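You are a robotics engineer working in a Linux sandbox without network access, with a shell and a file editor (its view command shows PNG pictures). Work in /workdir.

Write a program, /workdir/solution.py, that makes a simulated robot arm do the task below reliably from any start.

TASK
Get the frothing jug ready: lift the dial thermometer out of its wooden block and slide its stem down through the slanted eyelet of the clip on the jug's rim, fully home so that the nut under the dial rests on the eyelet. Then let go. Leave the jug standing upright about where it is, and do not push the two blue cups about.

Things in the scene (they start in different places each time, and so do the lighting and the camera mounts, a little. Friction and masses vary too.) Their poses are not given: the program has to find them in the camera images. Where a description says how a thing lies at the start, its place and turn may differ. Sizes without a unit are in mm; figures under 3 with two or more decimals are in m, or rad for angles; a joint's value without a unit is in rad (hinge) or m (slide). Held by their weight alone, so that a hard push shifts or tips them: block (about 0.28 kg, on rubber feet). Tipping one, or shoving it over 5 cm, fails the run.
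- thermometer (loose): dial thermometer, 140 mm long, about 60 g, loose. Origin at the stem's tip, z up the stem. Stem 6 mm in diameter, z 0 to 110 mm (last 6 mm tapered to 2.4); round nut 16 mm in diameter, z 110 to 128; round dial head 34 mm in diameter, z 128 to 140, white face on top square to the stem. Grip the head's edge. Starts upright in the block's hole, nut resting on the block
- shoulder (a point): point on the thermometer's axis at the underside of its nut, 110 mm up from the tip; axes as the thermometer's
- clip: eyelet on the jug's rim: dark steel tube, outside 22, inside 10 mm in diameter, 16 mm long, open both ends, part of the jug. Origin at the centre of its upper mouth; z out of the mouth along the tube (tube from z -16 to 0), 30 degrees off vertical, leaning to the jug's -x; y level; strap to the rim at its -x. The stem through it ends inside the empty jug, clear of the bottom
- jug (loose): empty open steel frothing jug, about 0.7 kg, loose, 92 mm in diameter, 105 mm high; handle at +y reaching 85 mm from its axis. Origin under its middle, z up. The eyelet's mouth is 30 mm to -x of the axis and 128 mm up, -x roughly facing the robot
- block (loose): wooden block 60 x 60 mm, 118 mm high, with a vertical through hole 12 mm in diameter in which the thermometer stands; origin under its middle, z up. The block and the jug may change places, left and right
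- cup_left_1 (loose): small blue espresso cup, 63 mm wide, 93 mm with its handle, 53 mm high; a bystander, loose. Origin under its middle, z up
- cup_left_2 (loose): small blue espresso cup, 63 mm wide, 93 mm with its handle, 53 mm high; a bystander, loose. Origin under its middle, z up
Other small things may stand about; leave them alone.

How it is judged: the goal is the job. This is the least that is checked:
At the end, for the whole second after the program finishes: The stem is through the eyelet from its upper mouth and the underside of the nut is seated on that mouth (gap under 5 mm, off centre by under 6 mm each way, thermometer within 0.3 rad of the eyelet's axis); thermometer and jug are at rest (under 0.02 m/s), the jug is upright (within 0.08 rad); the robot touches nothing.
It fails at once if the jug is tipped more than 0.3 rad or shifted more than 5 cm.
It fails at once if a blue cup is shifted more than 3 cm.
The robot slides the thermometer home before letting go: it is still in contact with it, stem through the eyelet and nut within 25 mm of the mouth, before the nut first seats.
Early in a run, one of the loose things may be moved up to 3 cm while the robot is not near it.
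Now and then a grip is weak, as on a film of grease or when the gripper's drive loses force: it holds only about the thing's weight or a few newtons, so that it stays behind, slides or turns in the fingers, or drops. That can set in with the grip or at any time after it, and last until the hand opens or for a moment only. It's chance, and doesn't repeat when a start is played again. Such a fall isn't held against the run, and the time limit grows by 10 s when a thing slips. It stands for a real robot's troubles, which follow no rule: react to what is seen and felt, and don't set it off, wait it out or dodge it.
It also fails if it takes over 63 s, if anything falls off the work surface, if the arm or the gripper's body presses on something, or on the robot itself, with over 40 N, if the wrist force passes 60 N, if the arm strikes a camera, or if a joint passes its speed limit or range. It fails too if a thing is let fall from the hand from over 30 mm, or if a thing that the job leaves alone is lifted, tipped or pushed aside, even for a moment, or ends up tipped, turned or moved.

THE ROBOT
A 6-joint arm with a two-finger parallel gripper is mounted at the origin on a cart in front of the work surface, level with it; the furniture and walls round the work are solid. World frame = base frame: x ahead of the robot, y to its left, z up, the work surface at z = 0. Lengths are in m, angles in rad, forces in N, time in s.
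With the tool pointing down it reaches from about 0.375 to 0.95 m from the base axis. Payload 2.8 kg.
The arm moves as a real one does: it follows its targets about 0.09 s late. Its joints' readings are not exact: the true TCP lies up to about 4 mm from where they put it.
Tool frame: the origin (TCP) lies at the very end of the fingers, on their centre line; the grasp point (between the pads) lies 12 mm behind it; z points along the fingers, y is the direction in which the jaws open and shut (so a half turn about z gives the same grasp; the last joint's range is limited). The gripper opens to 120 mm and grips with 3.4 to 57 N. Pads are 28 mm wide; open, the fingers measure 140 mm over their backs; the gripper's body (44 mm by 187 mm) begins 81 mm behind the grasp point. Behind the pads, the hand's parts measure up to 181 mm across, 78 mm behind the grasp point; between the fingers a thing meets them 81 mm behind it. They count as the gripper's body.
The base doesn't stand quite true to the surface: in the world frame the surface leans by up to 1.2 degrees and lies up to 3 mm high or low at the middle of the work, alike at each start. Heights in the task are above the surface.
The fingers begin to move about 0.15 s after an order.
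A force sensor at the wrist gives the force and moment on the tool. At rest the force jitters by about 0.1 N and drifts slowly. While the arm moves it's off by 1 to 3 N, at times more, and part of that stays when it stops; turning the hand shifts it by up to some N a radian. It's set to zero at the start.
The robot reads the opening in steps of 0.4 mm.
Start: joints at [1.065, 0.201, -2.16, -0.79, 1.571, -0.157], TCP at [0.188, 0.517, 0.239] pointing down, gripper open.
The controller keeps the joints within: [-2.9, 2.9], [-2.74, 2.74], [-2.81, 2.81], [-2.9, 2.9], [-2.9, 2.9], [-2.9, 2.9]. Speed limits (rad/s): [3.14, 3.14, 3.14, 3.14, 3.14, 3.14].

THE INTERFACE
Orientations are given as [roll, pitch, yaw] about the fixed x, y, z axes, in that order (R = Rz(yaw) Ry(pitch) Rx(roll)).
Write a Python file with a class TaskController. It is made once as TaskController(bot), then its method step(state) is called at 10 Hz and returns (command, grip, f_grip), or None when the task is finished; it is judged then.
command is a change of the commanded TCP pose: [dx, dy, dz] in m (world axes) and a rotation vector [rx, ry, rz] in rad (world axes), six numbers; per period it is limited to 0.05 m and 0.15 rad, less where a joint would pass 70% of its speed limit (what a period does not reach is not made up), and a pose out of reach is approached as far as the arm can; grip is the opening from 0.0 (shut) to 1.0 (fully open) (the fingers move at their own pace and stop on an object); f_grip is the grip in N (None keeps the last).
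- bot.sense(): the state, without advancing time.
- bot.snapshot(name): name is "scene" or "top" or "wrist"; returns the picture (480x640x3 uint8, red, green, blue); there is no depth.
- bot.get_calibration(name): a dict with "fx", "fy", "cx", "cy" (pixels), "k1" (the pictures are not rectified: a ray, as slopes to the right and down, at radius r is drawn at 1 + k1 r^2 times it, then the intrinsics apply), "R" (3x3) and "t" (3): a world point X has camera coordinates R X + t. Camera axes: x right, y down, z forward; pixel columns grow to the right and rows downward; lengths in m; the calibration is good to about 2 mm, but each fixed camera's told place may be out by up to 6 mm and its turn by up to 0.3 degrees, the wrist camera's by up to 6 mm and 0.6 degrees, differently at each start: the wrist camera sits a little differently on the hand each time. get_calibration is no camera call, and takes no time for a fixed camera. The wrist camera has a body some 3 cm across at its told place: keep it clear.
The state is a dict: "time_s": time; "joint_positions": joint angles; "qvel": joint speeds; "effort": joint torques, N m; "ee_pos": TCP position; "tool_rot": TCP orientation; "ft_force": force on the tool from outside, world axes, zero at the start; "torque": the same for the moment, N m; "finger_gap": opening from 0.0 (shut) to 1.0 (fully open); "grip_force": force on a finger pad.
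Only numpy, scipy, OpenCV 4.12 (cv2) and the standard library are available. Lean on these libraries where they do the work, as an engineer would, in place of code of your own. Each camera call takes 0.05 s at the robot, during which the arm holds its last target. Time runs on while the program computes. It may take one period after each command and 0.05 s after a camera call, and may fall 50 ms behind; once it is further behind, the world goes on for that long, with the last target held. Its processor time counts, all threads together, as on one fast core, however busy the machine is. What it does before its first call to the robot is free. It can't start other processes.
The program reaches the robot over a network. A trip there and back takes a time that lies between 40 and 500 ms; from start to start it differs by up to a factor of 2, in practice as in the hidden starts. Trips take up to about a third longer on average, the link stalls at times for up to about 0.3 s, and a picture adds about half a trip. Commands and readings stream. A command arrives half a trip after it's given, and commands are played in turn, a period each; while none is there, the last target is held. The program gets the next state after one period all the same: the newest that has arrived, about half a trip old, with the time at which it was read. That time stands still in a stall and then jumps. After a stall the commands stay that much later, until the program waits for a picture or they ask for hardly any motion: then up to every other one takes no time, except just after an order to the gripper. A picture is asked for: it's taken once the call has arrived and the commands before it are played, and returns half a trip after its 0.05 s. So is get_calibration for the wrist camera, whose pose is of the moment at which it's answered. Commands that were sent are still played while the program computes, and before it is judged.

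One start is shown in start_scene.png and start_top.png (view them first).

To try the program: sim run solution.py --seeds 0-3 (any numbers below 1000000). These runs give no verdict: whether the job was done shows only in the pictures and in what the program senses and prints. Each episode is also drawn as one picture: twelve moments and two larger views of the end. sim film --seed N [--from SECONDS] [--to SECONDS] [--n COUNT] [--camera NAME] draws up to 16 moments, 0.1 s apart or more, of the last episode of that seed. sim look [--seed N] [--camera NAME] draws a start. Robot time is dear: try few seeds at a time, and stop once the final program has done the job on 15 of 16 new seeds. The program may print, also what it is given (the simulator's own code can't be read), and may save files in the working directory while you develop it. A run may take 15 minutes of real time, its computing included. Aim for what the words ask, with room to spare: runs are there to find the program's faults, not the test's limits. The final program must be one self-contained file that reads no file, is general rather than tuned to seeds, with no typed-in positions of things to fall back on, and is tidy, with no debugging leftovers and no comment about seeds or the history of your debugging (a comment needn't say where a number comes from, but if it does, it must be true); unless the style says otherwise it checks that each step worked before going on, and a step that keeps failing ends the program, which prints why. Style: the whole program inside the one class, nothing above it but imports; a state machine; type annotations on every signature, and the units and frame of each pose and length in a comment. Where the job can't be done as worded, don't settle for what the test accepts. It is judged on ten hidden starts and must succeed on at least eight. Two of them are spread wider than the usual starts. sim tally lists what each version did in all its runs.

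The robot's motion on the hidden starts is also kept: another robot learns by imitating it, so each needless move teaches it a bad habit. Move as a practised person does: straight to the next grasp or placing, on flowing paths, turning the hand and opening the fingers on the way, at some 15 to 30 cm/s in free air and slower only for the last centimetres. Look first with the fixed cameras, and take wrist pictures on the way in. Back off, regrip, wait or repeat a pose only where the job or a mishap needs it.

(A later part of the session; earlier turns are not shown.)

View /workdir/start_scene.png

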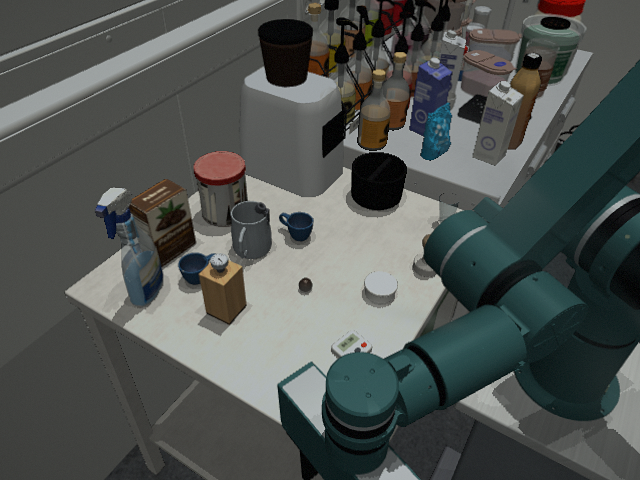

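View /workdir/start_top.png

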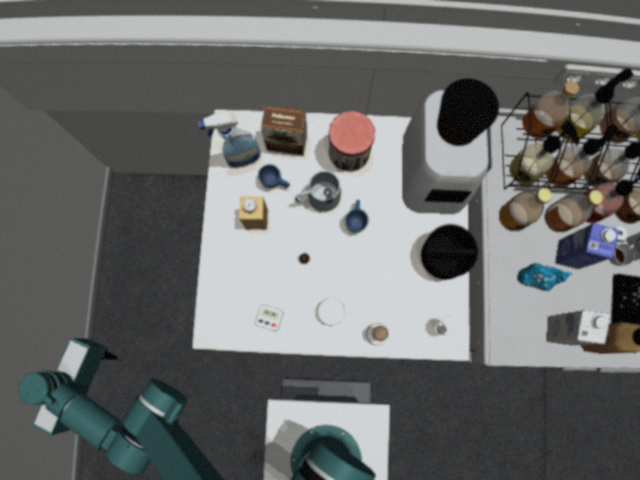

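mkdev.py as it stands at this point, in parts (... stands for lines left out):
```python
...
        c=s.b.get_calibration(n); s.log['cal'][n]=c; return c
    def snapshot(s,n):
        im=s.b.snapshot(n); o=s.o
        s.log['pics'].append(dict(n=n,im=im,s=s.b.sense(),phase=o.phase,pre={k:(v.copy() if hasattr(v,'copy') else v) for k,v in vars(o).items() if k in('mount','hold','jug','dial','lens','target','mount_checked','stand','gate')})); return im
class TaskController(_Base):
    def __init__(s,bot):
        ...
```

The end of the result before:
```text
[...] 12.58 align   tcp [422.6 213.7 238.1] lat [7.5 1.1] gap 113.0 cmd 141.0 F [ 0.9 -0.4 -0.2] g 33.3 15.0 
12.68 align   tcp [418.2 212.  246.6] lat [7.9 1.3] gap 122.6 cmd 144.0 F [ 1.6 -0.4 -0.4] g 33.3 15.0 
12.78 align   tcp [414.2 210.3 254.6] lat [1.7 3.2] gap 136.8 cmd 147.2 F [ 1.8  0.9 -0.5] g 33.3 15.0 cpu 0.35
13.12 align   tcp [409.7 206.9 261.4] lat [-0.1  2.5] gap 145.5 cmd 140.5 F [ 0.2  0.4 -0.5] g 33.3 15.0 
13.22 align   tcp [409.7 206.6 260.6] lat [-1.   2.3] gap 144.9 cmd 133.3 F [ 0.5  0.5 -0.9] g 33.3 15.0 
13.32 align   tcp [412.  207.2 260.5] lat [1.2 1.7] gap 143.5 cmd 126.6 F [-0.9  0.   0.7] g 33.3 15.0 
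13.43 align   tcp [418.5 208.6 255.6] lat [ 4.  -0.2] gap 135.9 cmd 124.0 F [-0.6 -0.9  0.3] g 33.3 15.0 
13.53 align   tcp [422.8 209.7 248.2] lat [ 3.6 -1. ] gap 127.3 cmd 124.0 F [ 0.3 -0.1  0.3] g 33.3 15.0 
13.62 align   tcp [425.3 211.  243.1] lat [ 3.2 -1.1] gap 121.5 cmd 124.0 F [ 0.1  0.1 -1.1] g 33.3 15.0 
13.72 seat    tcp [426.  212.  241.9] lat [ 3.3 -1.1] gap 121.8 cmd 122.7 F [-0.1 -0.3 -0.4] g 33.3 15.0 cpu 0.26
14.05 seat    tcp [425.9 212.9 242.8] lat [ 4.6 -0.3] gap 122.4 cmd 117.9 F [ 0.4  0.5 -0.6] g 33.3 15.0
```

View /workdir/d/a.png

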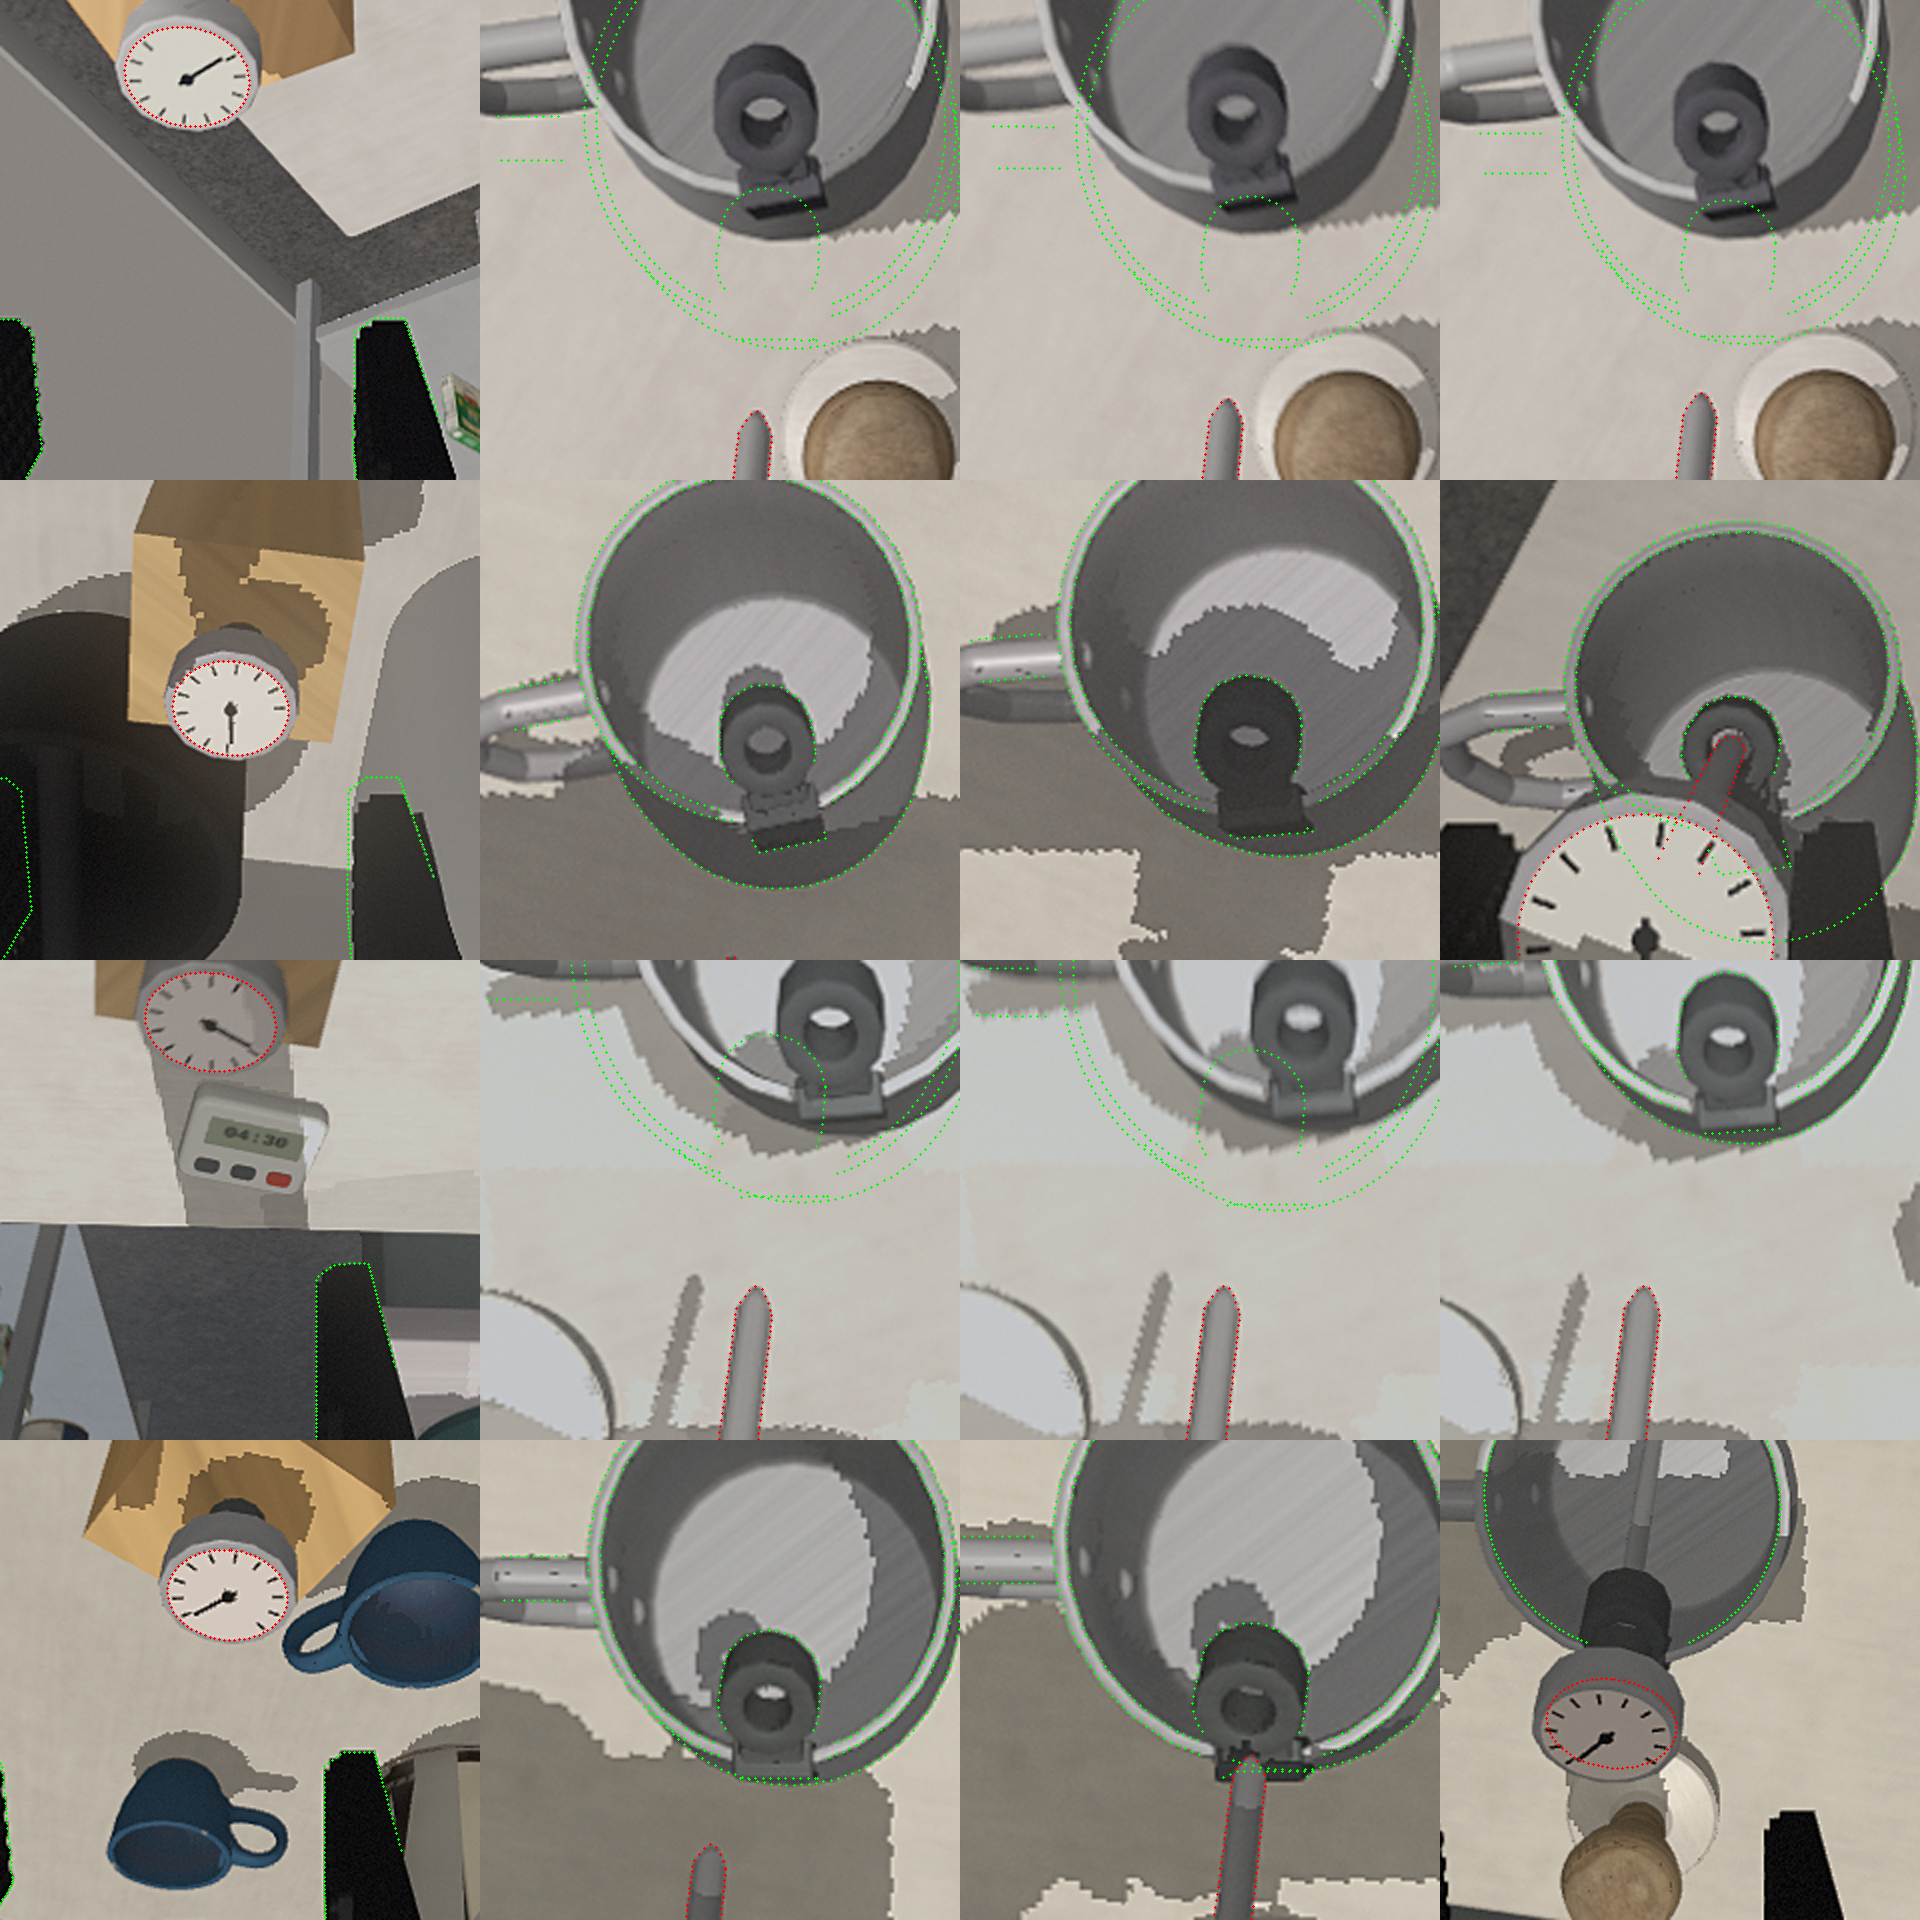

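```bash
cd /workdir; cat > fr.py <<'E'
from view import *
from scipy.optimize import least_squares
c=T(None);D=[]
for f in glob.glob('runs/*.pkl')+glob.glob('old/*.pkl'):
    if '19524' in f: continue
    S=load(f)['steps'];t=np.array([r['s']['time_s'] for r in S]);Q=c._joints(np.array([r['target'] for r in S]));M=np.array([r['s']['joint_positions'] for r in S]);V=np.array([r['s']['qvel'] for r in S]);k=np.arange(len(S))
    rows=[]
    for i in range(8,len(S)-1):
        if t[i]-t[i-3]>.32 or np.abs(V[i]).max()<.05 or S[i]['phase'] not in('align','seat','grip'): continue
        ls=np.arange(1.5,5.5,.01);P=np.array([np.interp(i-ls,k,Q[:,j]) for j in range(6)]).T
        l=ls[(np.abs(P-M[i])).sum(1).argmin()];rows.append([i-l,*(M[i]-[np.interp(i-l,k,Q[:,j]) for j in range(6)])])
    D.append((Q,np.array(rows),np.r_[.1,np.diff(t)]))
def sim(q,dt,x):
    cc,ts,tf,v0,h=x;side=w=0;o=[0]
    for a,b,d in zip(q[:-1],q[1:],dt[1:]):
        if d>.25: w+=(side-w)*(1-np.exp(-(d-.1)/ts))
        side=np.clip(side+(b-a)/h,-1,1);v=abs(b-a)*10;rate=1/tf+1/ts/(1+(v/v0)**2);w+=(side-w)*(1-np.exp(-.1*rate));o.append(-cc*(side-w))
    return np.array(o)
for j in range(5):
    def res(y): return np.concatenate([np.interp(R[:,0],np.arange(len(Q)),sim(Q[:,j],dt,np.exp(y)))-R[:,1+j] for Q,R,dt in D])*1e3
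    r=least_squares(res,np.log([.004,.3,3,.05,.004]),loss='soft_l1');e=np.concatenate([R[:,1+j] for Q,R,dt in D])*1e3
    print(j,np.exp(r.x),'rms before %.2f after %.2f  p95 %.1f %.1f'%(np.sqrt((e**2).mean()),r.fun.std(),np.percentile(abs(e),95),np.percentile(abs(r.fun),95)))
E
python3 fr.py
```

```text
0 [0.0044 0.2386 0.9529 0.0149 0.0039] rms before 2.36 after 1.37  p95 5.9 3.5
1 [0.0001 0.8041 0.0019 0.3044 0.0062] rms before 2.66 after 2.66  p95 6.0 6.0
2 [ 0.0029  0.1746 25.1084  0.0022  0.0029] rms before 3.52 after 2.01  p95 6.8 4.1
3 [0.0029 0.8573 6.0619 1.7217 0.2991] rms before 2.75 after 2.23  p95 6.2 5.2
4 [2.1545e-03 3.1861e-01 2.5962e+10 4.0431e-03 8.9649e-04] rms before 2.06 after 0.99  p95 4.7 2.1
```

```bash
cd /workdir; cp solution.py v1.py; python3 - <<'E'
s=open('solution.py').read()
def rep(a,b):
    global s
    assert a in s,a
    s=s.replace(a,b)
def between(a,b,new):
    global s
    i=s.index(a);j=s.index(b,i);s=s[:i]+new+s[j:]
between("    def __init__","    def step",'''    def __init__(self, bot: Any) -> None:
        self._build_models()
        self.bot = bot
        self.state: dict = {}
        self.phase = "survey"
        self.phases: dict[str, Callable[[], str]] = {
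            "survey": self._survey, "sight": self._sight, "grip": self._grip, "align": self._align,
            "seat": self._seat, "confirm": self._confirm, "release": self._release, "check": self._check,
            "jammed": self._jammed, "stow": self._stow, "lost": self._lost, "search": self._search}
        self.entered = 0.0  # s: when the phase began
        self.failures: dict[str, int] = {}

        self.target = self._forward(self.START_JOINTS)  # commanded pose of the TCP
        self.path: deque = deque()  # TCP poses still to be commanded, one per period
        self.guard: Optional[Callable[[], Optional[str]]] = None  # may break off the path
        self.opening = self.STROKE  # m
        self.pinched = 0  # periods for which the closing fingers have been on the head
        self.forces: deque = deque(maxlen=5)  # N, world: the sensor's last readings out of contact

        self.lens: dict = {}  # the wrist camera's calibration
        self.mount = np.eye(4)  # takes tool points to wrist camera points
        self.clutter = np.zeros((0, 2))  # m, world x and y: spots of the surface that things stand on
        self.lookouts: deque = deque()  # m, world x and y: from where to look for a dropped thermometer

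        self.place = "block"  # where the thermometer is or is being put: block, eyelet or surface
        self.dial = np.eye(4)  # pose of the thermometer where it is to be picked up
        self.stand = np.eye(4)  # pose of the thermometer in its block
        self.hold = np.eye(4)  # pose of the thermometer in the tool frame
        self.jug = np.eye(4)  # pose of the rim frame
        self.gate = np.eye(4)  # pose of the tip, with the dial frame's axes, as it enters a hole
        self.looks = 0  # pictures of the jug since the thermometer was brought to it
        self.swings = 0  # times that the thermometer has turned in this grip

''')
between("    def _retry","    # ------------------------------------------------------------------ geometry",'''    def _retry(self, why: str, phase: str) -> str:
        """Counts a failure and returns the phase to go on with, or ends the program."""
        self.failures[why] = self.failures.get(why, 0) + 1
        if self.failures[why] >= self.TRIES:
            return self._give_up(why)
        print(f"{self.state['time_s']:.1f} s: {why}.")
        return phase

    def _give_up(self, why: str) -> str:
        print(f"Giving up: {why}.")
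        self.path.clear()
        return "end"

    # ------------------------------------------------------------------ phases of the job

    def _survey(self) -> str:
        """Finds the block and the jug from above and sets off for the thermometer."""
        self.lens = self.bot.get_calibration("wrist")
        self.state = self.bot.sense()
        self.mount = self._extrinsic(self.lens) @ self._tool()
        if not self._correct_mount(self._wrist_view()):
            self._wait(2)
            return self._retry("the fingers are not clear in the wrist picture", "survey")
        top = self._fixed_view("top")
        block, jug = self._find_block(top), self._find_jug_from_above(top)
        if block is None or jug is None:
            self._wait(2)
            return self._retry("the block or the jug is not in the top picture", "survey")
        self.jug, self.clutter = jug, self._find_clutter(top)
        return self._fetch("block", self._pose((*block, self.BLOCK_HEIGHT + self.SHOULDER)))

    def _fetch(self, place: str, dial: np.ndarray) -> str:
        """Sets off for the hover pose over the thermometer, opening the fingers on the way."""
        self.place, self.opening = place, self.OPEN
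        if not self._plan_grasp(dial):
            return self._give_up("the hand cannot get at the thermometer where it lies")
        height = self.HOVER * (1.6 if place == "surface" else 1.0)
        self._swing_to(self._shift(self._grasp(), height * self._way_out()))
        return "sight"

    def _sight(self) -> str:
        """Measures the thermometer from the hover pose and goes down round its head."""
        view = self._wrist_view()
        if self.place == "surface":
            dial = self._find_by_outline(view, self.dial, 40, self.LYING_SPREAD, self._cover(view, []))
        else:
            dial = self._find_dial(view, self.dial, 0.06, (0.05, 0.05, 0.004, 0.015, 0.015, 0.1))
        if dial is None:
            return self._retry("the thermometer is not under the hand", self._start_search(self.dial[:2, 3]))
        self.dial = dial if self.place == "surface" else self._shift(self.dial, (dial - self.dial)[:3, 3])
        if self.place == "block":
            if self._strain(self._grasp()[None])[0] > 3.0:
                self._plan_grasp(self.dial)
            self.stand = self.dial
        grasp, out = self._grasp(), self._way_out()
        self._move([(self._shift(grasp, 0.045 * out), 0.2), (self._shift(grasp, 0.015 * out), 0.2), (grasp, 0.08)])
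        self._wait(1)
        self._zero_force()
        self.guard, self.pinched = self._watch_fingers, 0
        return "grip"

    def _grip(self) -> str:
        """Closes on the head; once it is held firmly, takes the thermometer on its way."""
        if self.opening:
            self.opening, self.entered = 0.0, self.state["time_s"]
        on_head = abs(self._width() - self.HEAD) < 0.004
        self.pinched += on_head
        if not on_head or self.state["grip_force"] < 0.6 * self.GRIP_FORCE:
            if self.pinched > 4 or self._width() < 0.02 or self.state["time_s"] - self.entered > 2.5:
                return "lost"
            self._wait(1)
            return "grip"
        self.swings = 0
        if self.place == "eyelet":
            self.gate = self.dial @ self._pose((0, 0, -self.SHOULDER))
            return self._slide_in([(self._on_axis(self.HOME + 0.035), 0.08)])
        # The elbow's friction drags the rising hand inward, so it is aimed a little outward.
        outward = 0.003 * np.r_[self.target[:2, 3], 0] / np.hypot(*self.target[:2, 3])
        rise = self.CARRY_HEIGHT - self._apply(self.target, self._tip())[2]
        self.place, self.looks = "eyelet", 0
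        self._choose_gate()
        self._move([(self._shift(self.target, outward + (0, 0, 0.02)), 0.2),
                    (self._shift(self.target, outward + (0, 0, rise)), 0.2),
                    (self._station(self.FAR), self.FAST)], pivot=self._tip(), blend=0.033)
        self._wait(1)
        self.guard = self._watch_grip
        return "align"

    def _align(self) -> str:
        """Measures tip and eyelet in one picture; closes in, and when in line slides the stem in."""
        view = self._wrist_view()
        if self._watch_grip():
            return "lost"
        before = self.hold
        seen = self._update_hold(view)
        jug = self._find_jug(view, view["tool"] @ self.hold, wide=self.looks == 0)
        if not seen or jug is None:
            self.looks = 0
            self._move([(self._shift(self.target, self.target[:3, :3] @ (0.012, 0, -0.025)), self.FAST)])
            self._wait(1)
            return self._retry("the stem or the eyelet is not clear in the wrist picture", "align")
        self.jug, self.looks = jug, self.looks + 1
        self.swings += before[:3, 2] @ self.hold[:3, 2] < np.cos(0.12)
        in_line, in_reach = self._choose_gate()
        if self.swings > 1 or not in_reach or self.hold[2, 3] > -0.004:
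            return self._retry("the thermometer has slipped in the fingers", self._carry_back())
        if self.looks > 5:
            return self._give_up("the tip does not come into line with the eyelet")
        station = self._station(self.NEAR)
        if in_line and np.linalg.norm((station - self.target)[:3, 3]) < 0.007:
            run_up = [(self._on_axis(self.NEAR), 0.08)] if self._sidestep(self.NEAR) else []
            return self._slide_in(run_up + self._entry())
        self._move([(self._shift(station, 0.018 * self.gate[:3, 2]), 0.2), (station, 0.08)], pivot=self._tip())
        self._wait(2)
        self.guard = self._watch_grip
        return "align"

    def _entry(self) -> list[tuple[np.ndarray, float]]:
        """Legs that take the tip slowly through the mouth."""
        return [(self._on_axis(0.007), 0.05), (self._on_axis(0.003), 0.04), (self._on_axis(-0.008), 0.03)]

    def _slide_in(self, legs: list[tuple[np.ndarray, float]]) -> str:
        """Runs through the given legs and then along the stem, until the nut is about home."""
        self._move(legs + [(self._on_axis(self.HOME + 0.012), 0.12), (self._on_axis(self.HOME + 0.004), 0.04),
                           (self._on_axis(self.HOME), 0.015)], pivot=self._tip())
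        self._zero_force()
        self.guard = self._watch_stem
        return "seat"

    def _seat(self) -> str:
        """Creeps on, never far ahead of the measured pose, until the nut is felt to touch."""
        gap, aim = self._gap(self._tool()), self._gap(self.target)
        if alarm := self._watch_stem():
            return alarm
        if (gap < 0.004 and self._push() > 2.0) or gap < -0.004:
            return "confirm"
        self.path.append(self._shift(self.target, -np.clip(aim - gap + 0.001, 0, 0.0005) * self.gate[:3, 2]))
        return "seat"

    def _confirm(self) -> str:
        """Before letting go, looks whether the thermometer has really gone home with the hand."""
        view = self._wrist_view()
        self._update_hold(view, with_stem=False)
        dial = np.linalg.inv(self.gate) @ view["tool"] @ self.hold  # gate frame
        nut = self._apply(dial, np.array([0, 0, -self.SHOULDER]))
        if dial[2, 2] < np.cos(0.22) or np.hypot(*nut[:2]) > 0.008:
            return "jammed"
        if nut[2] > 0.003 and self._push() < 4.0:
            self._move([(self._shift(self.target, -nut[2] * self.gate[:3, 2]), 0.02)])
            self.guard = self._watch_stem
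            return self._retry("the nut is not home yet", "seat")
        return "release"

    def _release(self) -> str:
        """Opens the fingers and, once they are clear, draws the hand back."""
        self.opening = self.OPEN
        if self._width() < self.HEAD + 0.008:
            if self.state["time_s"] - self.entered > 3.0:
                return self._give_up("the fingers do not open")
            self._wait(1)
            return "release"
        if self.place == "block":
            return self._fetch("block", self.stand)
        self._move([(self._shift(self.target, 0.06 * self.gate[:3, 2]), 0.2)])
        return "check"

    def _check(self) -> str:
        """Looks whether the thermometer rests in the eyelet."""
        view = self._wrist_view()
        spread = (0.01, 0.01, 0.01, 0.1, 0.1, 0.1)
        dial = self._find_dial(view, self._seated(), 0.02, spread)
        if dial is None:
            dial = self._find_by_outline(view, self._seated(), 20, spread, self._cover(view, []))
        if dial is not None:
            jug = self._find_jug(view, dial, wide=False)
            self.jug = self.jug if jug is None else jug
            dial = np.linalg.inv(self.jug @ self.eyelet) @ dial  # clip frame
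            nut = self._apply(dial, np.array([0, 0, -self.SHOULDER]))
            if np.hypot(*nut[:2]) < 0.007 and nut[2] < 0.004 and dial[2, 2] > np.cos(0.28):
                print("The thermometer rests in the eyelet.")
                return "end"
        return self._retry("the thermometer does not rest in the eyelet", self._start_search(self.jug[:2, 3]))

    # ------------------------------------------------------------------ phases after a mishap

    def _jammed(self) -> str:
        """Draws the stem back out after it met resistance or went astray."""
        rise = self.NEAR + 0.02 - self.HOME - self._gap(self.target)
        self._move([(self._shift(self.target, rise * self.gate[:3, 2]), 0.12)])
        self._wait(1)
        self.guard, self.looks = self._watch_grip, 0
        return self._retry("the stem did not go in", "stow" if self.place == "block" else "align")

    def _carry_back(self) -> str:
        """Takes the thermometer back over its block, where it can be stood up for a new grip."""
        self.place, self.gate = "block", self.stand @ self._pose((0, 0, -self.SHOULDER))
        rise = max(self.CARRY_HEIGHT - self._apply(self.target, self._tip())[2], 0.005)
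        self._move([(self._shift(self.target, (0, 0, rise)), 0.2),
                    (self._on_axis(self.CARRY_HEIGHT - self.BLOCK_HEIGHT), 0.2), (self._on_axis(self.NEAR), 0.1)],
                   pivot=self._tip())
        self._wait(2)
        self.guard = self._watch_grip
        return "stow"

    def _stow(self) -> str:
        """Measures the thermometer in the hand anew and lowers it into the block's hole."""
        view = self._wrist_view()
        if self._watch_grip():
            return "lost"
        self._update_hold(view)
        held = self.target @ self.hold
        if held[2, 2] < np.cos(0.035):
            self.gate[:3, :3] = self.stand[:3, :3]
            self._move([(self._on_axis(self.NEAR), 0.1)], pivot=self._tip())
            self._wait(2)
            return self._retry("the stem is not upright over the block", "stow")
        self.gate[:3, :3] = held[:3, :3]
        return self._slide_in([(self._on_axis(self.NEAR - 0.003), 0.05)] + self._entry())

    def _lost(self) -> str:
        """The hand is empty: goes for the thermometer where it must have stayed, or looks for it."""
        tip = self._apply(self._tool(), self._tip())
        mouth = self._apply(np.linalg.inv(self.jug @ self.eyelet), tip)  # clip frame
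        self.opening = self.OPEN
        if self._width() > 0.01:
            self._wait(3)
            self._move([(self._shift(self.target, -0.03 * self.target[:3, 2]), 0.15)])
        if np.hypot(*(tip - self.stand[:3, 3])[:2]) < 0.012:
            phase = self._fetch("block", self.stand)
        elif np.hypot(*mouth[:2]) < 0.012 and mouth[2] < 0:
            phase = self._fetch("eyelet", self._seated())
        else:
            phase = self._start_search(self.state["ee_pos"][:2])
        return self._retry("the thermometer is not firmly in the hand", phase)

    def _start_search(self, spot: np.ndarray) -> str:
        """Plans lookouts over and round a spot (m, world x and y) and sets off for the first."""
        offsets = np.array([(0.02, 0), (0.14, 0), (-0.04, 0.16), (-0.04, -0.16)])
        self.lookouts = deque(np.clip(spot + offsets, (0.42, -0.2), (0.72, 0.3)))
        return self._next_lookout()

    def _next_lookout(self) -> str:
        if not self.lookouts:
            return self._give_up("the thermometer is nowhere to be seen where it can be picked up")
        self.opening = self.STROKE
        self._swing_to(self._pose((*self.lookouts.popleft(), self.LOOKOUT_HEIGHT), (np.pi, 0, 0)))
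        self._wait(1)
        return "search"

    def _search(self) -> str:
        """Looks down for the thermometer: in the block, in the eyelet or lying on the surface."""
        view = self._wrist_view()
        for place, pose, reach in (("block", self.dial if self.place == "block" else self.stand, 0.06),
                                   ("eyelet", self._seated(), 0.015)):
            dial = self._find_dial(view, pose, reach, (0.05, 0.05, 0.005, 0.1, 0.1, 0.1))
            if dial is not None and dial[:3, 2] @ pose[:3, 2] > np.cos(0.25):
                return self._fetch(place, self._shift(pose, (dial - pose)[:3, 3]))
        dial = self._find_lying(view)
        return self._next_lookout() if dial is None else self._fetch("surface", dial)

    # ------------------------------------------------------------------ touch

    def _width(self) -> float:
        """Opening (m) of the fingers."""
        return self.state["finger_gap"] * self.STROKE

    def _zero_force(self) -> None:
        self.forces.clear()
        self.forces.append(self.state["ft_force"])

    def _contact(self) -> np.ndarray:
        """Force (N, world) on the hand since it was last free."""
        return self.state["ft_force"] - np.median(self.forces, axis=0)

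    def _push(self) -> float:
        """Force (N) that pushes the hand back out along the stem."""
        return float(self._contact() @ self.gate[:3, 2])

    def _watch_fingers(self) -> Optional[str]:
        return "lost" if np.linalg.norm(self._contact()) > 9.0 else None

    def _watch_grip(self) -> Optional[str]:
        return "lost" if self._width() < 0.008 else None

    def _watch_stem(self) -> Optional[str]:
        gap = self._gap(self._tool())
        if gap > 0.005:
            if np.linalg.norm(self._contact()) > 7.0:
                return "jammed"
            self.forces.append(self.state["ft_force"])
        elif self._push() > 4.0 and self._gap(self.target) < 0.005:
            return "confirm"
        return self._watch_grip()

''')
rep("    def _gap(self",'''    def _sidestep(self, height: float) -> float:
        """Way (m) along the gate's x axis by which the hand must leave the axis to see enough of the jug."""
        steps = np.arange(0, 0.1, 0.01)
        mouths = self._apply(self.mount @ self.hold, np.array([(-step, 0, -self.LENGTH - height) for step in steps]))
        rows = self.lens["cy"] + self.lens["fy"] * mouths[:, 1] / mouths[:, 2]
        return steps[np.argmax(np.r_[rows[:-1], np.inf] > (70 if height <= self.NEAR else 115))]

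    def _station(self, height: float) -> np.ndarray:
        """TCP pose from which to take a picture, with the tip a height (m) above the mouth."""
        return self._shift(self._on_axis(height), self._sidestep(height) * self.gate[:3, 0])

    def _seated(self) -> np.ndarray:
        """Pose of the thermometer when it is home in the eyelet."""
        return self.jug @ self.eyelet @ self._pose((0, 0, self.SHOULDER))

    def _grasp(self) -> np.ndarray:
        """TCP pose with the fingers round the head."""
        return self.dial @ np.linalg.inv(self.hold)

    def _way_out(self) -> np.ndarray:
        """Direction (world) from which the hand comes to the grasp."""
        return -self._grasp()[:3, 2] if self.place == "surface" else self.dial[:3, 2]

    def _gap(self''')
rep('"""TCP pose that has the stem on the eyelet\'s axis, its tip a height (m) above the mouth."""','"""TCP pose that has the stem on the gate\'s axis, its tip a height (m) above the mouth."""')
rep("along the eyelet's axis, at a TCP pose","along the gate's axis, at a TCP pose")
between("    def _strain","    def _wait",'''    def _strain(self, poses: np.ndarray) -> np.ndarray:
        """Cost of each TCP pose in a stack, for being near joint limits, the surface or fixed equipment."""
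        joints = self._joints(poses)
        cost = (np.clip(np.abs(joints) - self.EASY_JOINTS, 0, None) ** 2).sum(1) / 0.1 ** 2
        cost += np.clip(0.7 + joints[:, 2], 0, None) ** 2 / 0.15 ** 2
        shoulder, upper, fore = self.LINKS[:3]
        forearm_end = shoulder + upper * np.cos(joints[:, 1]) + fore * np.cos(joints[:, 1] - joints[:, 2])
        cost += np.clip(0.17 - forearm_end, 0, None) ** 2 / 0.015 ** 2
        points = self.hand @ poses[:, :3, :3].transpose(0, 2, 1) + poses[:, None, :3, 3]
        for low, high in self.KEEP_OUT:
            outside = np.maximum(low - points, points - high)
            distance = np.linalg.norm(np.clip(outside, 0, None), axis=2) + np.minimum(outside.max(2), 0)
            cost += np.clip(0.03 - distance.min(1), 0, None) ** 2 / 0.008 ** 2
        return cost

    def _crowding(self, poses: np.ndarray) -> np.ndarray:
        """Cost of each TCP pose in a stack, for the open hand being near the surface or loose things."""
        fingers = np.array([(x, side * (self.OPEN / 2 + y), z) for side in (-1, 1) for x in (-0.0135, 0.0135)
                            for y in (0, 0.01) for z in (0, -0.03, -0.06)])
        points = np.r_[fingers, self.hand] @ poses[:, :3, :3].transpose(0, 2, 1) + poses[:, None, :3, 3]
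        handle = self._apply(self.jug, np.array([0, 0.065, 0]))
        room = points[..., 2] + 0.004
        for centre, radius, height in ((self.jug[:2, 3], 0.046, 0.135), (handle[:2], 0.02, 0.1),
                                       (self.stand[:2, 3], 0.04, self.BLOCK_HEIGHT)):
            room = np.minimum(room, np.maximum(np.linalg.norm(points[..., :2] - centre, axis=2) - radius,
                                               points[..., 2] - height))
        to_clutter = KDTree(self.clutter).query(points[..., :2], distance_upper_bound=0.01)[0]
        room = np.minimum(room, np.maximum(to_clutter, points[..., 2] - 0.07).clip(0, None))
        return np.clip(0.008 - room.min(1), 0, None) ** 2 / 0.002 ** 2

    def _plan_grasp(self, dial: np.ndarray) -> bool:
        """Chooses the hand's turn about the stem and its slant to it; tells whether any will do.

        The pads are flat, so the hand may slant about the jaws' axis. That takes over part of the
        eyelet's lean, and keeps the elbow within its range when the jug stands near the robot.
        """
        lying = self.place == "surface"
        spins = np.arange(-0.3, 0.31, 0.1) if lying else np.arange(-np.pi, np.pi, 0.1)
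        dials = np.array([dial @ self._pose(angles=(0, 0, spin)) for spin in spins])
        jug_yaw, hand_yaw = self._attitude(self.jug @ self.flip)[2], self._attitude(self.target)[2]
        self.gate, options = self.jug @ self.eyelet, []
        for slant in np.radians(np.arange(40, 61, 5) if lying else np.arange(0, 36, 5)):
            depth = 0.007 if lying else self.GRIP_DEPTH
            self.hold = self._pose((0, 0, -depth), (np.pi, slant, 0)) @ self._pose((0, 0, 0.006))
            grasps = dials @ np.linalg.inv(self.hold)
            strain = self._strain(grasps) + (self._crowding(grasps) if lying else 0) + self._stroke_strain()
            yaws = self._attitude(grasps)[:, 2]
            cost = strain + 0.4 * (yaws - jug_yaw) ** 2 + 0.1 * (yaws - hand_yaw) ** 2 + (slant - 0.26) ** 2 / 0.3 ** 2
            options.append((cost.min(), strain[cost.argmin()], dials[cost.argmin()], self.hold))
        _, strain, self.dial, self.hold = min(options, key=lambda option: option[0])
        return strain < 25

    def _stroke_strain(self) -> float:
        """The worst strain on the way in through the gate."""
        return self._strain(np.array([self._on_axis(h) for h in (self.NEAR, -0.05, self.HOME)])).max()

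    def _choose_gate(self) -> tuple[bool, bool]:
        """Sets how the thermometer is to enter the eyelet.

        Tells whether its present attitude will do, and whether the arm can slide it home like this.
        """
        mouth, held = self.jug @ self.eyelet, self.target @ self.hold
        options = []
        for spin in np.arange(-0.9, 0.91, 0.15):
            self.gate = mouth @ self._pose(angles=(0, 0, spin))
            turn = np.arccos(np.clip((np.trace(self.gate[:3, :3] @ held[:3, :3].T) - 1) / 2, -1, 1))
            strain = self._stroke_strain()
            options.append((strain + 4 * min(turn, 0.3) ** 2 + 4 * spin ** 2, strain, turn, self.gate))
        _, strain, turn, self.gate = min(options, key=lambda option: option[0])
        in_line = turn < 0.25 and held[:3, 2] @ mouth[:3, 2] > np.cos(0.045)
        if in_line:
            self.gate[:3, :3] = held[:3, :3]
        return in_line, strain < 3.0

    def _attitude(self, poses: np.ndarray) -> np.ndarray:
        """Roll, pitch and yaw (rad) of TCP poses away from pointing down; the yaw runs with the last joint."""
        angles = Rotation.from_matrix((poses @ self.flip)[..., :3, :3]).as_euler("xyz")
        bearing = np.arctan2(poses[..., 1, 3], poses[..., 0, 3]) - 0.15
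        angles[..., 2] = bearing + (angles[..., 2] - bearing + np.pi) % (2 * np.pi) - np.pi
        return angles

    def _swing_to(self, goal: np.ndarray) -> None:
        """Queues a move through free air that keeps off the base and above the things."""
        start = self._path_end()
        middle = self._pose((start + goal)[:3, 3] / 2, (self._attitude(start) + self._attitude(goal)) / 2) @ self.flip
        middle[:2, 3] *= max(1.0, 0.46 / np.hypot(*middle[:2, 3]))
        legs = [(middle, self.FAST)] if np.hypot(*(goal - start)[:2, 3]) > 0.2 else []
        if start[2, 3] < 0.17:
            legs.insert(0, (self._shift(start, (0, 0, 0.2 - start[2, 3])), 0.2))
        if goal[2, 3] < 0.17:
            legs.append((self._shift(goal, (0, 0, 0.22 - goal[2, 3])), self.FAST))
        self._move(legs + [(goal, self.FAST)], blend=1.0 if min(start[2, 3], goal[2, 3]) >= 0.17 else 0.04)

    def _path_end(self) -> np.ndarray:
        return self.path[-1] if self.path else self.target

''')
rep("[self.path[-1] if self.path else self.target] * periods","[self._path_end()] * periods")
between("        pivot, start = np.asarray","        steps = np.diff",'''        pivot = np.asarray(pivot, float)
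        corners = np.array([np.r_[self._apply(pose, pivot), self._attitude(pose) * self.TURN_ARM]
                            for pose in [self._path_end()] + [pose for pose, _ in legs]])
''')
rep("(Rotation.from_rotvec(points[:, 3:] / self.TURN_ARM) * start).as_matrix()",'Rotation.from_euler("xyz", points[:, 3:] / self.TURN_ARM).as_matrix() @ self.flip[:3, :3]')
between("        gearing = ","        speed[1:-1]",'''        dense = poses(points)
        turns = Rotation.from_matrix(dense[1:, :3, :3] @ dense[:-1, :3, :3].transpose(0, 2, 1)).magnitude()
        least = np.max([np.abs(np.diff(self._joints(dense), axis=0)).max(1) / self.JOINT_SPEED,
                        np.linalg.norm(np.diff(dense[:, :3, 3], axis=0), axis=1) / (1.1 * self.FAST),
                        turns / self.TURN_SPEED], axis=0)
        speed[:-1] = np.minimum(speed[:-1], ds / (least + 1e-12))
''')
rep("    TURN_ARM =","    TURN_SPEED = 1.3  # rad/s of the hand\n    TURN_ARM =")
rep("    FAR = 0.055","    CARRY_HEIGHT = 0.165  # m, world: the tip's height between block and jug\n    LOOKOUT_HEIGHT = 0.32  # m, world: the TCP's height when it looks for a dropped thermometer\n    FAR = 0.055")
rep("    HEAD = 0.034","    HOME = SHOULDER - LENGTH  # the tip's height over a mouth on which the nut rests\n    HEAD = 0.034")
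rep("\n    # Gripper.","    LYING_TILT = 0.124  # rad: the stem's slope when head and tip lie on the surface\n    LYING_SPREAD = (0.004, 0.03, 0.03, 0.2, 0.015, 1e-4)  # m and rad, dial frame: doubt about that pose\n\n    # Gripper.")
rep("from scipy.spatial.transform","from scipy.spatial import KDTree\nfrom scipy.spatial.transform")
between("        self.nut = ","    def _fingers",'''        self.nut = (rings((0.008, -self.SHOULDER), (0.008, -0.012)), 0, lambda p: p[:, 2] < -0.014)
        self.head = (rings((0.0168, -0.012), (0.0168, 0.0)), 0, lambda p: np.full(len(p), True))
        self.body = [self.stem, self.nut, self.head]

        self.flip = self._pose(angles=(np.pi, 0, 0))  # turns upright axes into a tool that points down
        # Points on the gripper's body, the camera and the wrist, tool frame.
        self.hand = np.array(
            [(x, y, z) for x in (-0.022, 0.022) for y in np.linspace(-0.094, 0.094, 7) for z in (-0.09, -0.16)]
            + [(0.092, y, -0.148) for y in (0.005, 0.04)]
            + [(x, y, -0.24) for x in (-0.045, 0.045) for y in (-0.045, 0.045)])

''')
rep('half = self.state["finger_gap"] * self.STROKE / 2','half = self._width() / 2')
rep('''        return dict(self._view(picture, self.lens''','''        if np.linalg.norm(self.state["ee_pos"] - self.target[:3, 3]) > 0.015:
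            self.target = self._tool()  # the controller has dropped some of the commands
        return dict(self._view(picture, self.lens''')
between("    def _cover","    def _outline",'''    def _cover(self, view: dict, solids: Sequence[tuple[np.ndarray, tuple]]) -> np.ndarray:
        """Mask of a wrist picture's pixels on or next to the fingers and solids, each as (pose, part)."""
        mask = np.zeros(view["grey"].shape, np.uint8)
        for pose, part in [*solids, *((view["tool"], finger) for finger in self._fingers())]:
            hull = cv2.convexHull(np.rint(self._project(view, pose, part[0])).astype(np.int32))
            cv2.fillConvexPoly(mask, hull, 1)
            cv2.polylines(mask, [hull], True, 1, 4)
        return mask

''')
between("            keep = is_edge(points)","            normals = sides",'''            spots = pixels[loop[side]] + share * sides[side]
            keep = is_edge(points) & (spots > 3).all(1) & (spots + 4 < view["grey"].shape[::-1]).all(1)
            if hidden is not None:
                keep &= self._sample(hidden, spots[None])[0] == 0
''')
between("    def _best_shift","        low, size",'''    def _best_shift(self, view: dict, pose: np.ndarray, parts: Sequence[tuple], reach: int) -> np.ndarray:
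        """The pose, moved across the line of sight by up to reach (pixels) to lay the parts on edges."""
        points, normals, _, _ = self._outline(view, pose, parts)
        if not len(points):
            return pose
        pixels = np.rint(self._project(view, pose, points)).astype(int)
''')
rep("        return np.array(cv2.minMaxLoc(cv2.matchTemplate(field, template, cv2.TM_CCORR))[3]) - reach",'''        shift = np.array(cv2.minMaxLoc(cv2.matchTemplate(field, template, cv2.TM_CCORR))[3]) - reach
        level = self._pose(pose[:3, 3])
        return self._shift(pose, self._onto_plane(view, level, self._project(view, level, np.zeros((1, 3))) + shift)[0])''')
rep("The pose, moved across the line of sight by up to reach (pixels) to lay the parts on edges.","The pose, moved level by up to reach (pixels) so that the parts' outlines lie best on edges.")
rep("    def _find_jug_from_above",'''    def _find_clutter(self, top: dict) -> np.ndarray:
        """World x and y (m) of the cells that show a dark or coloured thing."""
        grid, colour = self._plan_view(top, 0.04)
        taken = (np.ptp(colour, axis=2) > 0.2) | (colour.max(2) < 0.3)
        return grid[ndimage.binary_erosion(taken, iterations=2), :2]

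    def _find_jug_from_above''')
rep('''shade = top["grey"] / np.median(top["grey"][120:340:4, 220:420:4])''','''spots = self._project(top, np.eye(4), grid[20:-60:8, 60:-60:8].reshape(-1, 3))
        shade = top["grey"] / np.median(self._sample(top["grey"], spots[None]))''')
between("    def _correct_mount","    def _find_ticks",'''    def _correct_mount(self, view: dict) -> bool:
        """Corrects the wrist camera's told place by where it sees the fingers; tells whether it does."""
        fingers = self._fingers()
        seen = self._fit(view, self._best_shift(view, view["tool"], fingers, 28), fingers,
                         (0.005, 0.005, 0.005, 1e-5, 1e-5, 1e-5), (8, 5, 3, 2), prior=view["tool"])
        self.mount = view["extrinsic"] @ seen
        return self._match(view, seen, fingers) > 0.3

''')
rep("                    best = guess @ self._pose(hub), (points, blobs[near[miss[spin, hit].argmin(1)]])\n","                    best = guess @ self._pose(hub), (points, blobs[near[miss[spin, hit].argmin(1)]])\n            if most > 9.5:\n                break\n")
s=s[:s.index("    def _find_dial")]+'''    def _find_dial(self, view: dict, guess: np.ndarray, reach: float, spread: Sequence[float]) -> Optional[np.ndarray]:
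        """Pose of the thermometer from its face, within reach (m) of a guess; spread is as for _fit."""
        found = self._find_ticks(view, [guess], reach)
        return None if found is None else self._fit(view, found[0], [], spread, (8, 4, 2, 1), marks=found[1])

    def _find_by_outline(self, view: dict, guess: np.ndarray, reach: int, spread: Sequence[float],
                         hidden: np.ndarray) -> Optional[np.ndarray]:
        """Pose of a thermometer that is seen from the side, within reach (pixels) of a guess."""
        starts = [self._best_shift(view, guess @ self._pose(angles=(turn, 0, 0)), self.body, reach)
                  for turn in (0, -0.03, 0.03, -0.06, 0.06)]
        start = max(starts, key=lambda pose: self._match(view, pose, self.body, hidden))
        pose = self._fit(view, start, self.body, spread, (5, 4, 2.5, 1.5), hidden, prior=guess)
        return pose if min(self._match(view, pose, [part], hidden) for part in (self.stem, self.head)) > 0.3 else None

    def _find_lying(self, view: dict) -> Optional[np.ndarray]:
        """Pose of the thermometer on the surface; each straight edge is tried as a side of its stem."""
        hidden, level = self._cover(view, []), self._pose((0, 0, 0.008))
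        lines = cv2.createLineSegmentDetector().detect(view["grey"].astype(np.uint8))[0]
        ends = self._apply(level, self._onto_plane(view, level, lines.reshape(-1, 2))).reshape(-1, 2, 3)
        lengths = np.linalg.norm(ends[:, 1] - ends[:, 0], axis=1)
        slides = np.array([(along, across) for along in np.arange(0.04, 0.13, 0.002)
                           for across in np.arange(-0.0045, 0.005, 0.0015)])
        options = []
        for first, second in ends[(lengths > 0.03) & (lengths < 0.125)]:
            for way in (first - second, second - first):
                heading = np.arctan2(way[1], way[0])
                pose = self._pose((*(first + second)[:2] / 2, self.HEAD / 2 + 0.0015),
                                  (0, self.LYING_TILT - np.pi / 2, heading))
                points, normals, polarity, part = self._outline(view, pose, self.body, spacing=4.0)
                if not len(points):
                    continue
                offsets = slides @ np.array([(-np.cos(heading), -np.sin(heading), 0),
                                             (-np.sin(heading), np.cos(heading), 0)])
                world = self._apply(pose, points)[:, None] + offsets
                pixels = self._project(view, np.eye(4), world.reshape(-1, 3)).reshape(len(points), -1, 2)
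                edges = self._edgeness(view, pixels, normals, polarity)
                score = edges[part == 0].sum(0) / max((part == 0).sum(), 20) * edges[part > 0].sum(0) / max((part > 0).sum(), 20)
                options.append((score.max(), self._shift(pose, offsets[score.argmax()])))
        poses = [self._fit(view, pose, self.body, self.LYING_SPREAD, (3, 2, 1.5), hidden)
                 for _, pose in sorted(options, key=lambda option: -option[0])[:5]]
        scores = [np.prod([self._match(view, pose, [part], hidden) for part in self.body]) for pose in poses]
        return poses[np.argmax(scores)] if max(scores, default=0) > 0.06 else None

    def _update_hold(self, view: dict, with_stem: bool = True) -> bool:
        """Measures the thermometer's pose in the hand, from its face and its stem; tells whether it could."""
        held, spread = view["tool"] @ self.hold, (0.02, 0.02, 0.02, 0.1, 0.2, 0.1)
        guesses = [held @ self._pose(angles=(0, swing, 0)) for swing in (0, 0.2, -0.2, 0.4, -0.4, 0.6, 0.8)]
        found = self._find_ticks(view, guesses, 0.03)
        if found is not None:
            pose = self._fit(view, found[0], [], spread, (8, 4, 2, 1), marks=found[1])
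            pose = self._refine_by_stem(view, pose, found[1], spread) if with_stem else pose
        else:
            pose = self._find_by_outline(view, held, 15, (0.003, 0.001, 0.005, 0.1, 0.05, 1e-4), self._cover(view, []))
        if pose is None:
            return False
        self.hold = np.linalg.inv(view["tool"]) @ pose
        side = np.cross((0, -1, 0), self.hold[:3, 2])
        self.hold[:3, 0] = side / np.linalg.norm(side)
        self.hold[:3, 1] = np.cross(self.hold[:3, 2], self.hold[:3, 0])
        return True

    def _refine_by_stem(self, view: dict, pose: np.ndarray, ticks: tuple[np.ndarray, np.ndarray],
                        spread: Sequence[float]) -> np.ndarray:
        """Improves a pose that was found from the ticks, by as much of the stem as can be seen."""
        hidden = self._cover(view, [(pose, self.head), (pose, self.nut)])
        points, normals, polarity, _ = self._outline(view, pose, [self.stem], hidden, 1.0)
        if len(points) < 20:
            return pose
        turns = np.arange(-0.02, 0.021, 0.005)
        starts = [pose @ self._pose(angles=(lean, swing, 0)) for swing in turns for lean in turns]
        edges = self._edgeness(view, np.stack([self._project(view, start, points) for start in starts], 1),
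                               normals, polarity)
        weights = np.where(points[:, 2] < 0.008 - self.LENGTH, 3.0, 1.0)
        return self._fit(view, starts[(weights @ edges).argmax()], [self.stem], spread, (2, 1.5, 1.5),
                         hidden, ticks, pose)

    def _find_jug(self, view: dict, dial: np.ndarray, wide: bool) -> Optional[np.ndarray]:
        """Pose of the jug near its last known one, given the pose of the thermometer in front of it."""
        hidden = self._cover(view, [(dial, part) for part in self.body])
        start = self._best_shift(view, self.jug, self.jug_round, 75 if wide else 25)
        pose = self._fit(view, start, self.jug_round[::2], (0.05, 0.05, 0.006, 0.012, 0.012, 1e-4), (4, 2.5), hidden)
        turns = np.radians(np.arange(-60, 61, 3) if wide else np.arange(-6, 7, 3))
        pose = max((pose @ self._pose(angles=(0, 0, turn)) for turn in turns),
                   key=lambda turned: self._match(view, turned, self.jug_fittings, hidden))
        level = self._pose(start[:3, 3], (0, 0, np.arctan2(pose[1, 0], pose[0, 0])))
        pose = self._fit(view, pose, self.jug_round + self.jug_fittings, (0.05, 0.05, 0.006, 0.012, 0.012, 0.1),
                         (2, 1.5, 1.25), hidden, prior=level)
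        seen = self._match(view, pose, self.jug_round[:1], hidden), self._match(view, pose, self.jug_fittings, hidden)
        return pose if min(seen) > 0.3 else None
'''
open('solution.py','w').write(s)
E
cat > view.py <<'E'
from util import *
import sys
from solution import TaskController as T
def load(f): return pickle.load(open(f,'rb'))
def setup(c,p):
    for k,v in p['pre'].items(): setattr(c,k,v.copy() if hasattr(v,'copy') else v)
    c.state=p['s'];c.bot=type('B',(),dict(snapshot=lambda s,n:p['im'],sense=lambda s:p['s']))();return c._wrist_view()
def draw(c,v,items,ctr,w=60,sz=380):
    z=sz/2/w;u=np.clip(np.array(ctr).astype(int)-w,0,[640-2*w,480-2*w]);im=v['picture'][u[1]:u[1]+2*w,u[0]:u[0]+2*w,::-1]
    im=cv2.resize(cv2.convertScaleAbs(im,alpha=200/np.percentile(im,97)),(sz,sz),interpolation=cv2.INTER_CUBIC)
    for pose,parts,col in items:
        if pose is None: continue
        for q in c._project(v,pose,c._outline(v,pose,parts,None,5/z*1.5)[0]): cv2.circle(im,tuple(((q-u+.5)*z).astype(int)),1,col,-1)
    return im
O=np.zeros((1,3));RED=(0,0,255);GR=(0,255,0)
if __name__=='__main__':
    tiles=[];c=T(None)
    for f in sys.argv[1:]:
        G=load(f);print(f)
        for p in G['pics']:
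            if p['n']!='wrist' or p['phase']=='survey':continue
            v=setup(c,p);ph=p['phase'];print('%.1f'%p['s']['time_s'],ph,end=' ')
            if ph=='sight':
                d=c._find_by_outline(v,c.dial,40,c.LYING_SPREAD,c._cover(v,[])) if c.place=='surface' else c._find_dial(v,c.dial,.06,(.05,.05,.004,.015,.015,.1))
                print(None if d is None else (d[:3,3]*1e3,(d-c.dial)[:3,3]*1e3));im=draw(c,v,[(d,c.body,RED)],(290,200),190)
            elif ph=='search':
                d=c._find_lying(v);print(None if d is None else (d[:3,3],d[:3,2],[round(c._match(v,d,[q],c._cover(v,[])),2) for q in c.body]));im=draw(c,v,[(d,c.body,RED)],(320,240) if d is None else c._project(v,d,O)[0],240)
            elif ph in('align','stow','confirm'):
                h=c._update_hold(v,ph!='confirm');d=v['tool']@c.hold;j0=c.jug;j=c._find_jug(v,d,c.looks==0) if ph=='align' else None
                if j is not None:c.jug=j
                print('hold',h,(c.hold[:3,3]*1e3).round(1),c.hold[:2,2],'tip',(c._tip()*1e3).round(1),'jug',j is not None,(c.jug[:3,3]*1e3).round(1),Ro.from_matrix(c.jug[:3,:3]).as_euler('xyz',degrees=True).round(1),'rel',(c._apply(np.linalg.inv(c.jug@c.eyelet)@c._tool(),c._tip())*1e3).round(1),'m %.2f %.2f'%(c._match(v,c.jug,c.jug_round[:1]),c._match(v,c.jug,c.jug_fittings)))
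                im=draw(c,v,[(d,c.body,RED),(j,c.jug_round+c.jug_fittings,GR)],(290,200),190)
            else: print();im=draw(c,v,[(c._seated(),[c.head],RED),(c.jug,c.jug_round[:1],GR)],(290,200),190)
            cv2.putText(im,'%s %s %.1f'%(f[-9:-4],ph,p['s']['time_s']),(4,16),0,.55,(0,255,255),2);tiles.append(im)
    tiles+=[tiles[0]*0]*(-len(tiles)%5);cv2.imwrite('d/a.png',np.vstack([np.hstack(tiles[i:i+5]) for i in range(0,len(tiles),5)]))
E
sed -i "s/'stand','gate')/'stand','gate','place','looks','clutter')/" mkdev.py
sed -i "s/d=c._find_dial(v,\[E@.*/d=c._find_dial(v,c._seated(),.02,(.02,.02,.02,.2,.2,.1))/; s/c._find_jug(v,d)/c._find_jug(v,d,False)/; s/in('seat','release')/in('seat','confirm','release')/; s/p\['phase'\]\[0\] for/p['phase'][:2].title() for/" summ.py
cat > inj_drop.py <<'E'

_Dev=TaskController
class TaskController(_Dev):
    """Test harness: lets go of the thermometer once, at a moment that depends on the start."""
    n=0;when=None
    def step(s,st):
        r=super().step(st)
        if r is None: return r
        if s.when is None and s.phase=='align':
            u=(s.dial[0,3]*1e4)%1; s.when=int(LO+u*(HI-LO))+(len(s.path) if REL else 0); print('drop at step',s.when,'of',len(s.path))
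        if s.when is not None:
            s.n+=1
            if s.when<=s.n<s.when+4: return r[0],0.36,r[2]
        return r
E
(cat inj_drop.py; echo "LO,HI,REL=-14,10,True") > inj.py; python3 mkdev.py inj.py; mv runs/* old/; sim run dev.py --seeds 20-23 | grep -v drawn; python3 summ.py runs/*
```

```text
seed 20: stopped at 12.11 s: the arm or the gripper's body pressed on something with over 40 N (gripper body/arm wrist3 on block_c8) (12.11 s, 0.32 s of it while the program computed)
  peaks (forces smoothed over 0.04 s; joint_speed as a share of its limit): {'wrist_N': 44.95, 'joint_speed': 0.48}
  printed:
    drop at step 21 of 21
    7.8 s: the thermometer is not firmly in the hand.
seed 21: stopped at 11.91 s: the force at the wrist passed 60 N (11.91 s, 0.3 s of it while the program computed)
  peaks (forces smoothed over 0.04 s; joint_speed as a share of its limit): {'wrist_N': 61.54, 'joint_speed': 0.51}
  printed:
    drop at step 19 of 18
    7.2 s: the thermometer is not firmly in the hand.
    11.8 s: the thermometer is not firmly in the hand.
seed 22: ran (27.96 s, 1.02 s of it while the program computed)
  peaks (forces smoothed over 0.04 s; joint_speed as a share of its limit): {'wrist_N': 11.63, 'joint_speed': 0.57}
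  printed:
    drop at step 20 of 20
    8.1 s: the thermometer is not firmly in the hand.
    18.6 s: the stem did not go in.
    19.6 s: the stem or the eyelet is not clear in the wrist picture.
    20.4 s: the stem or the eyelet is not clear in the wrist picture.
    21.1 s: the stem or the eyelet is not clear in the wrist picture.
    25.6 s: the stem did not go in.
    Giving up: the stem or the eyelet is not clear in the wrist picture.
    LOG runs/179921664549.pkl 26.4
seed 23: ran (11.13 s, 0.34 s of it while the program computed)
  peaks (forces smoothed over 0.04 s; joint_speed as a share of its limit): {'wrist_N': 2.64, 'joint_speed': 0.51}
  printed:
    drop at step 32 of 25
    8.4 s: the thermometer is not firmly in the hand.
    Giving up: the hand cannot get at the thermometer where it lies.
    LOG runs/179921664562.pkl 9.4
4 run
64549.pkl T 26.4 pics SuSuSiAlSeSiAlAlAlAlAlAlAlAlAl lift [19.   5.7] mingrip 0.0 elbow -2.81
64562.pkl T 9.4 pics SuSuSiAlAlSe lift [-2.2 -0.4] mingrip 0.0 elbow -2.38
```

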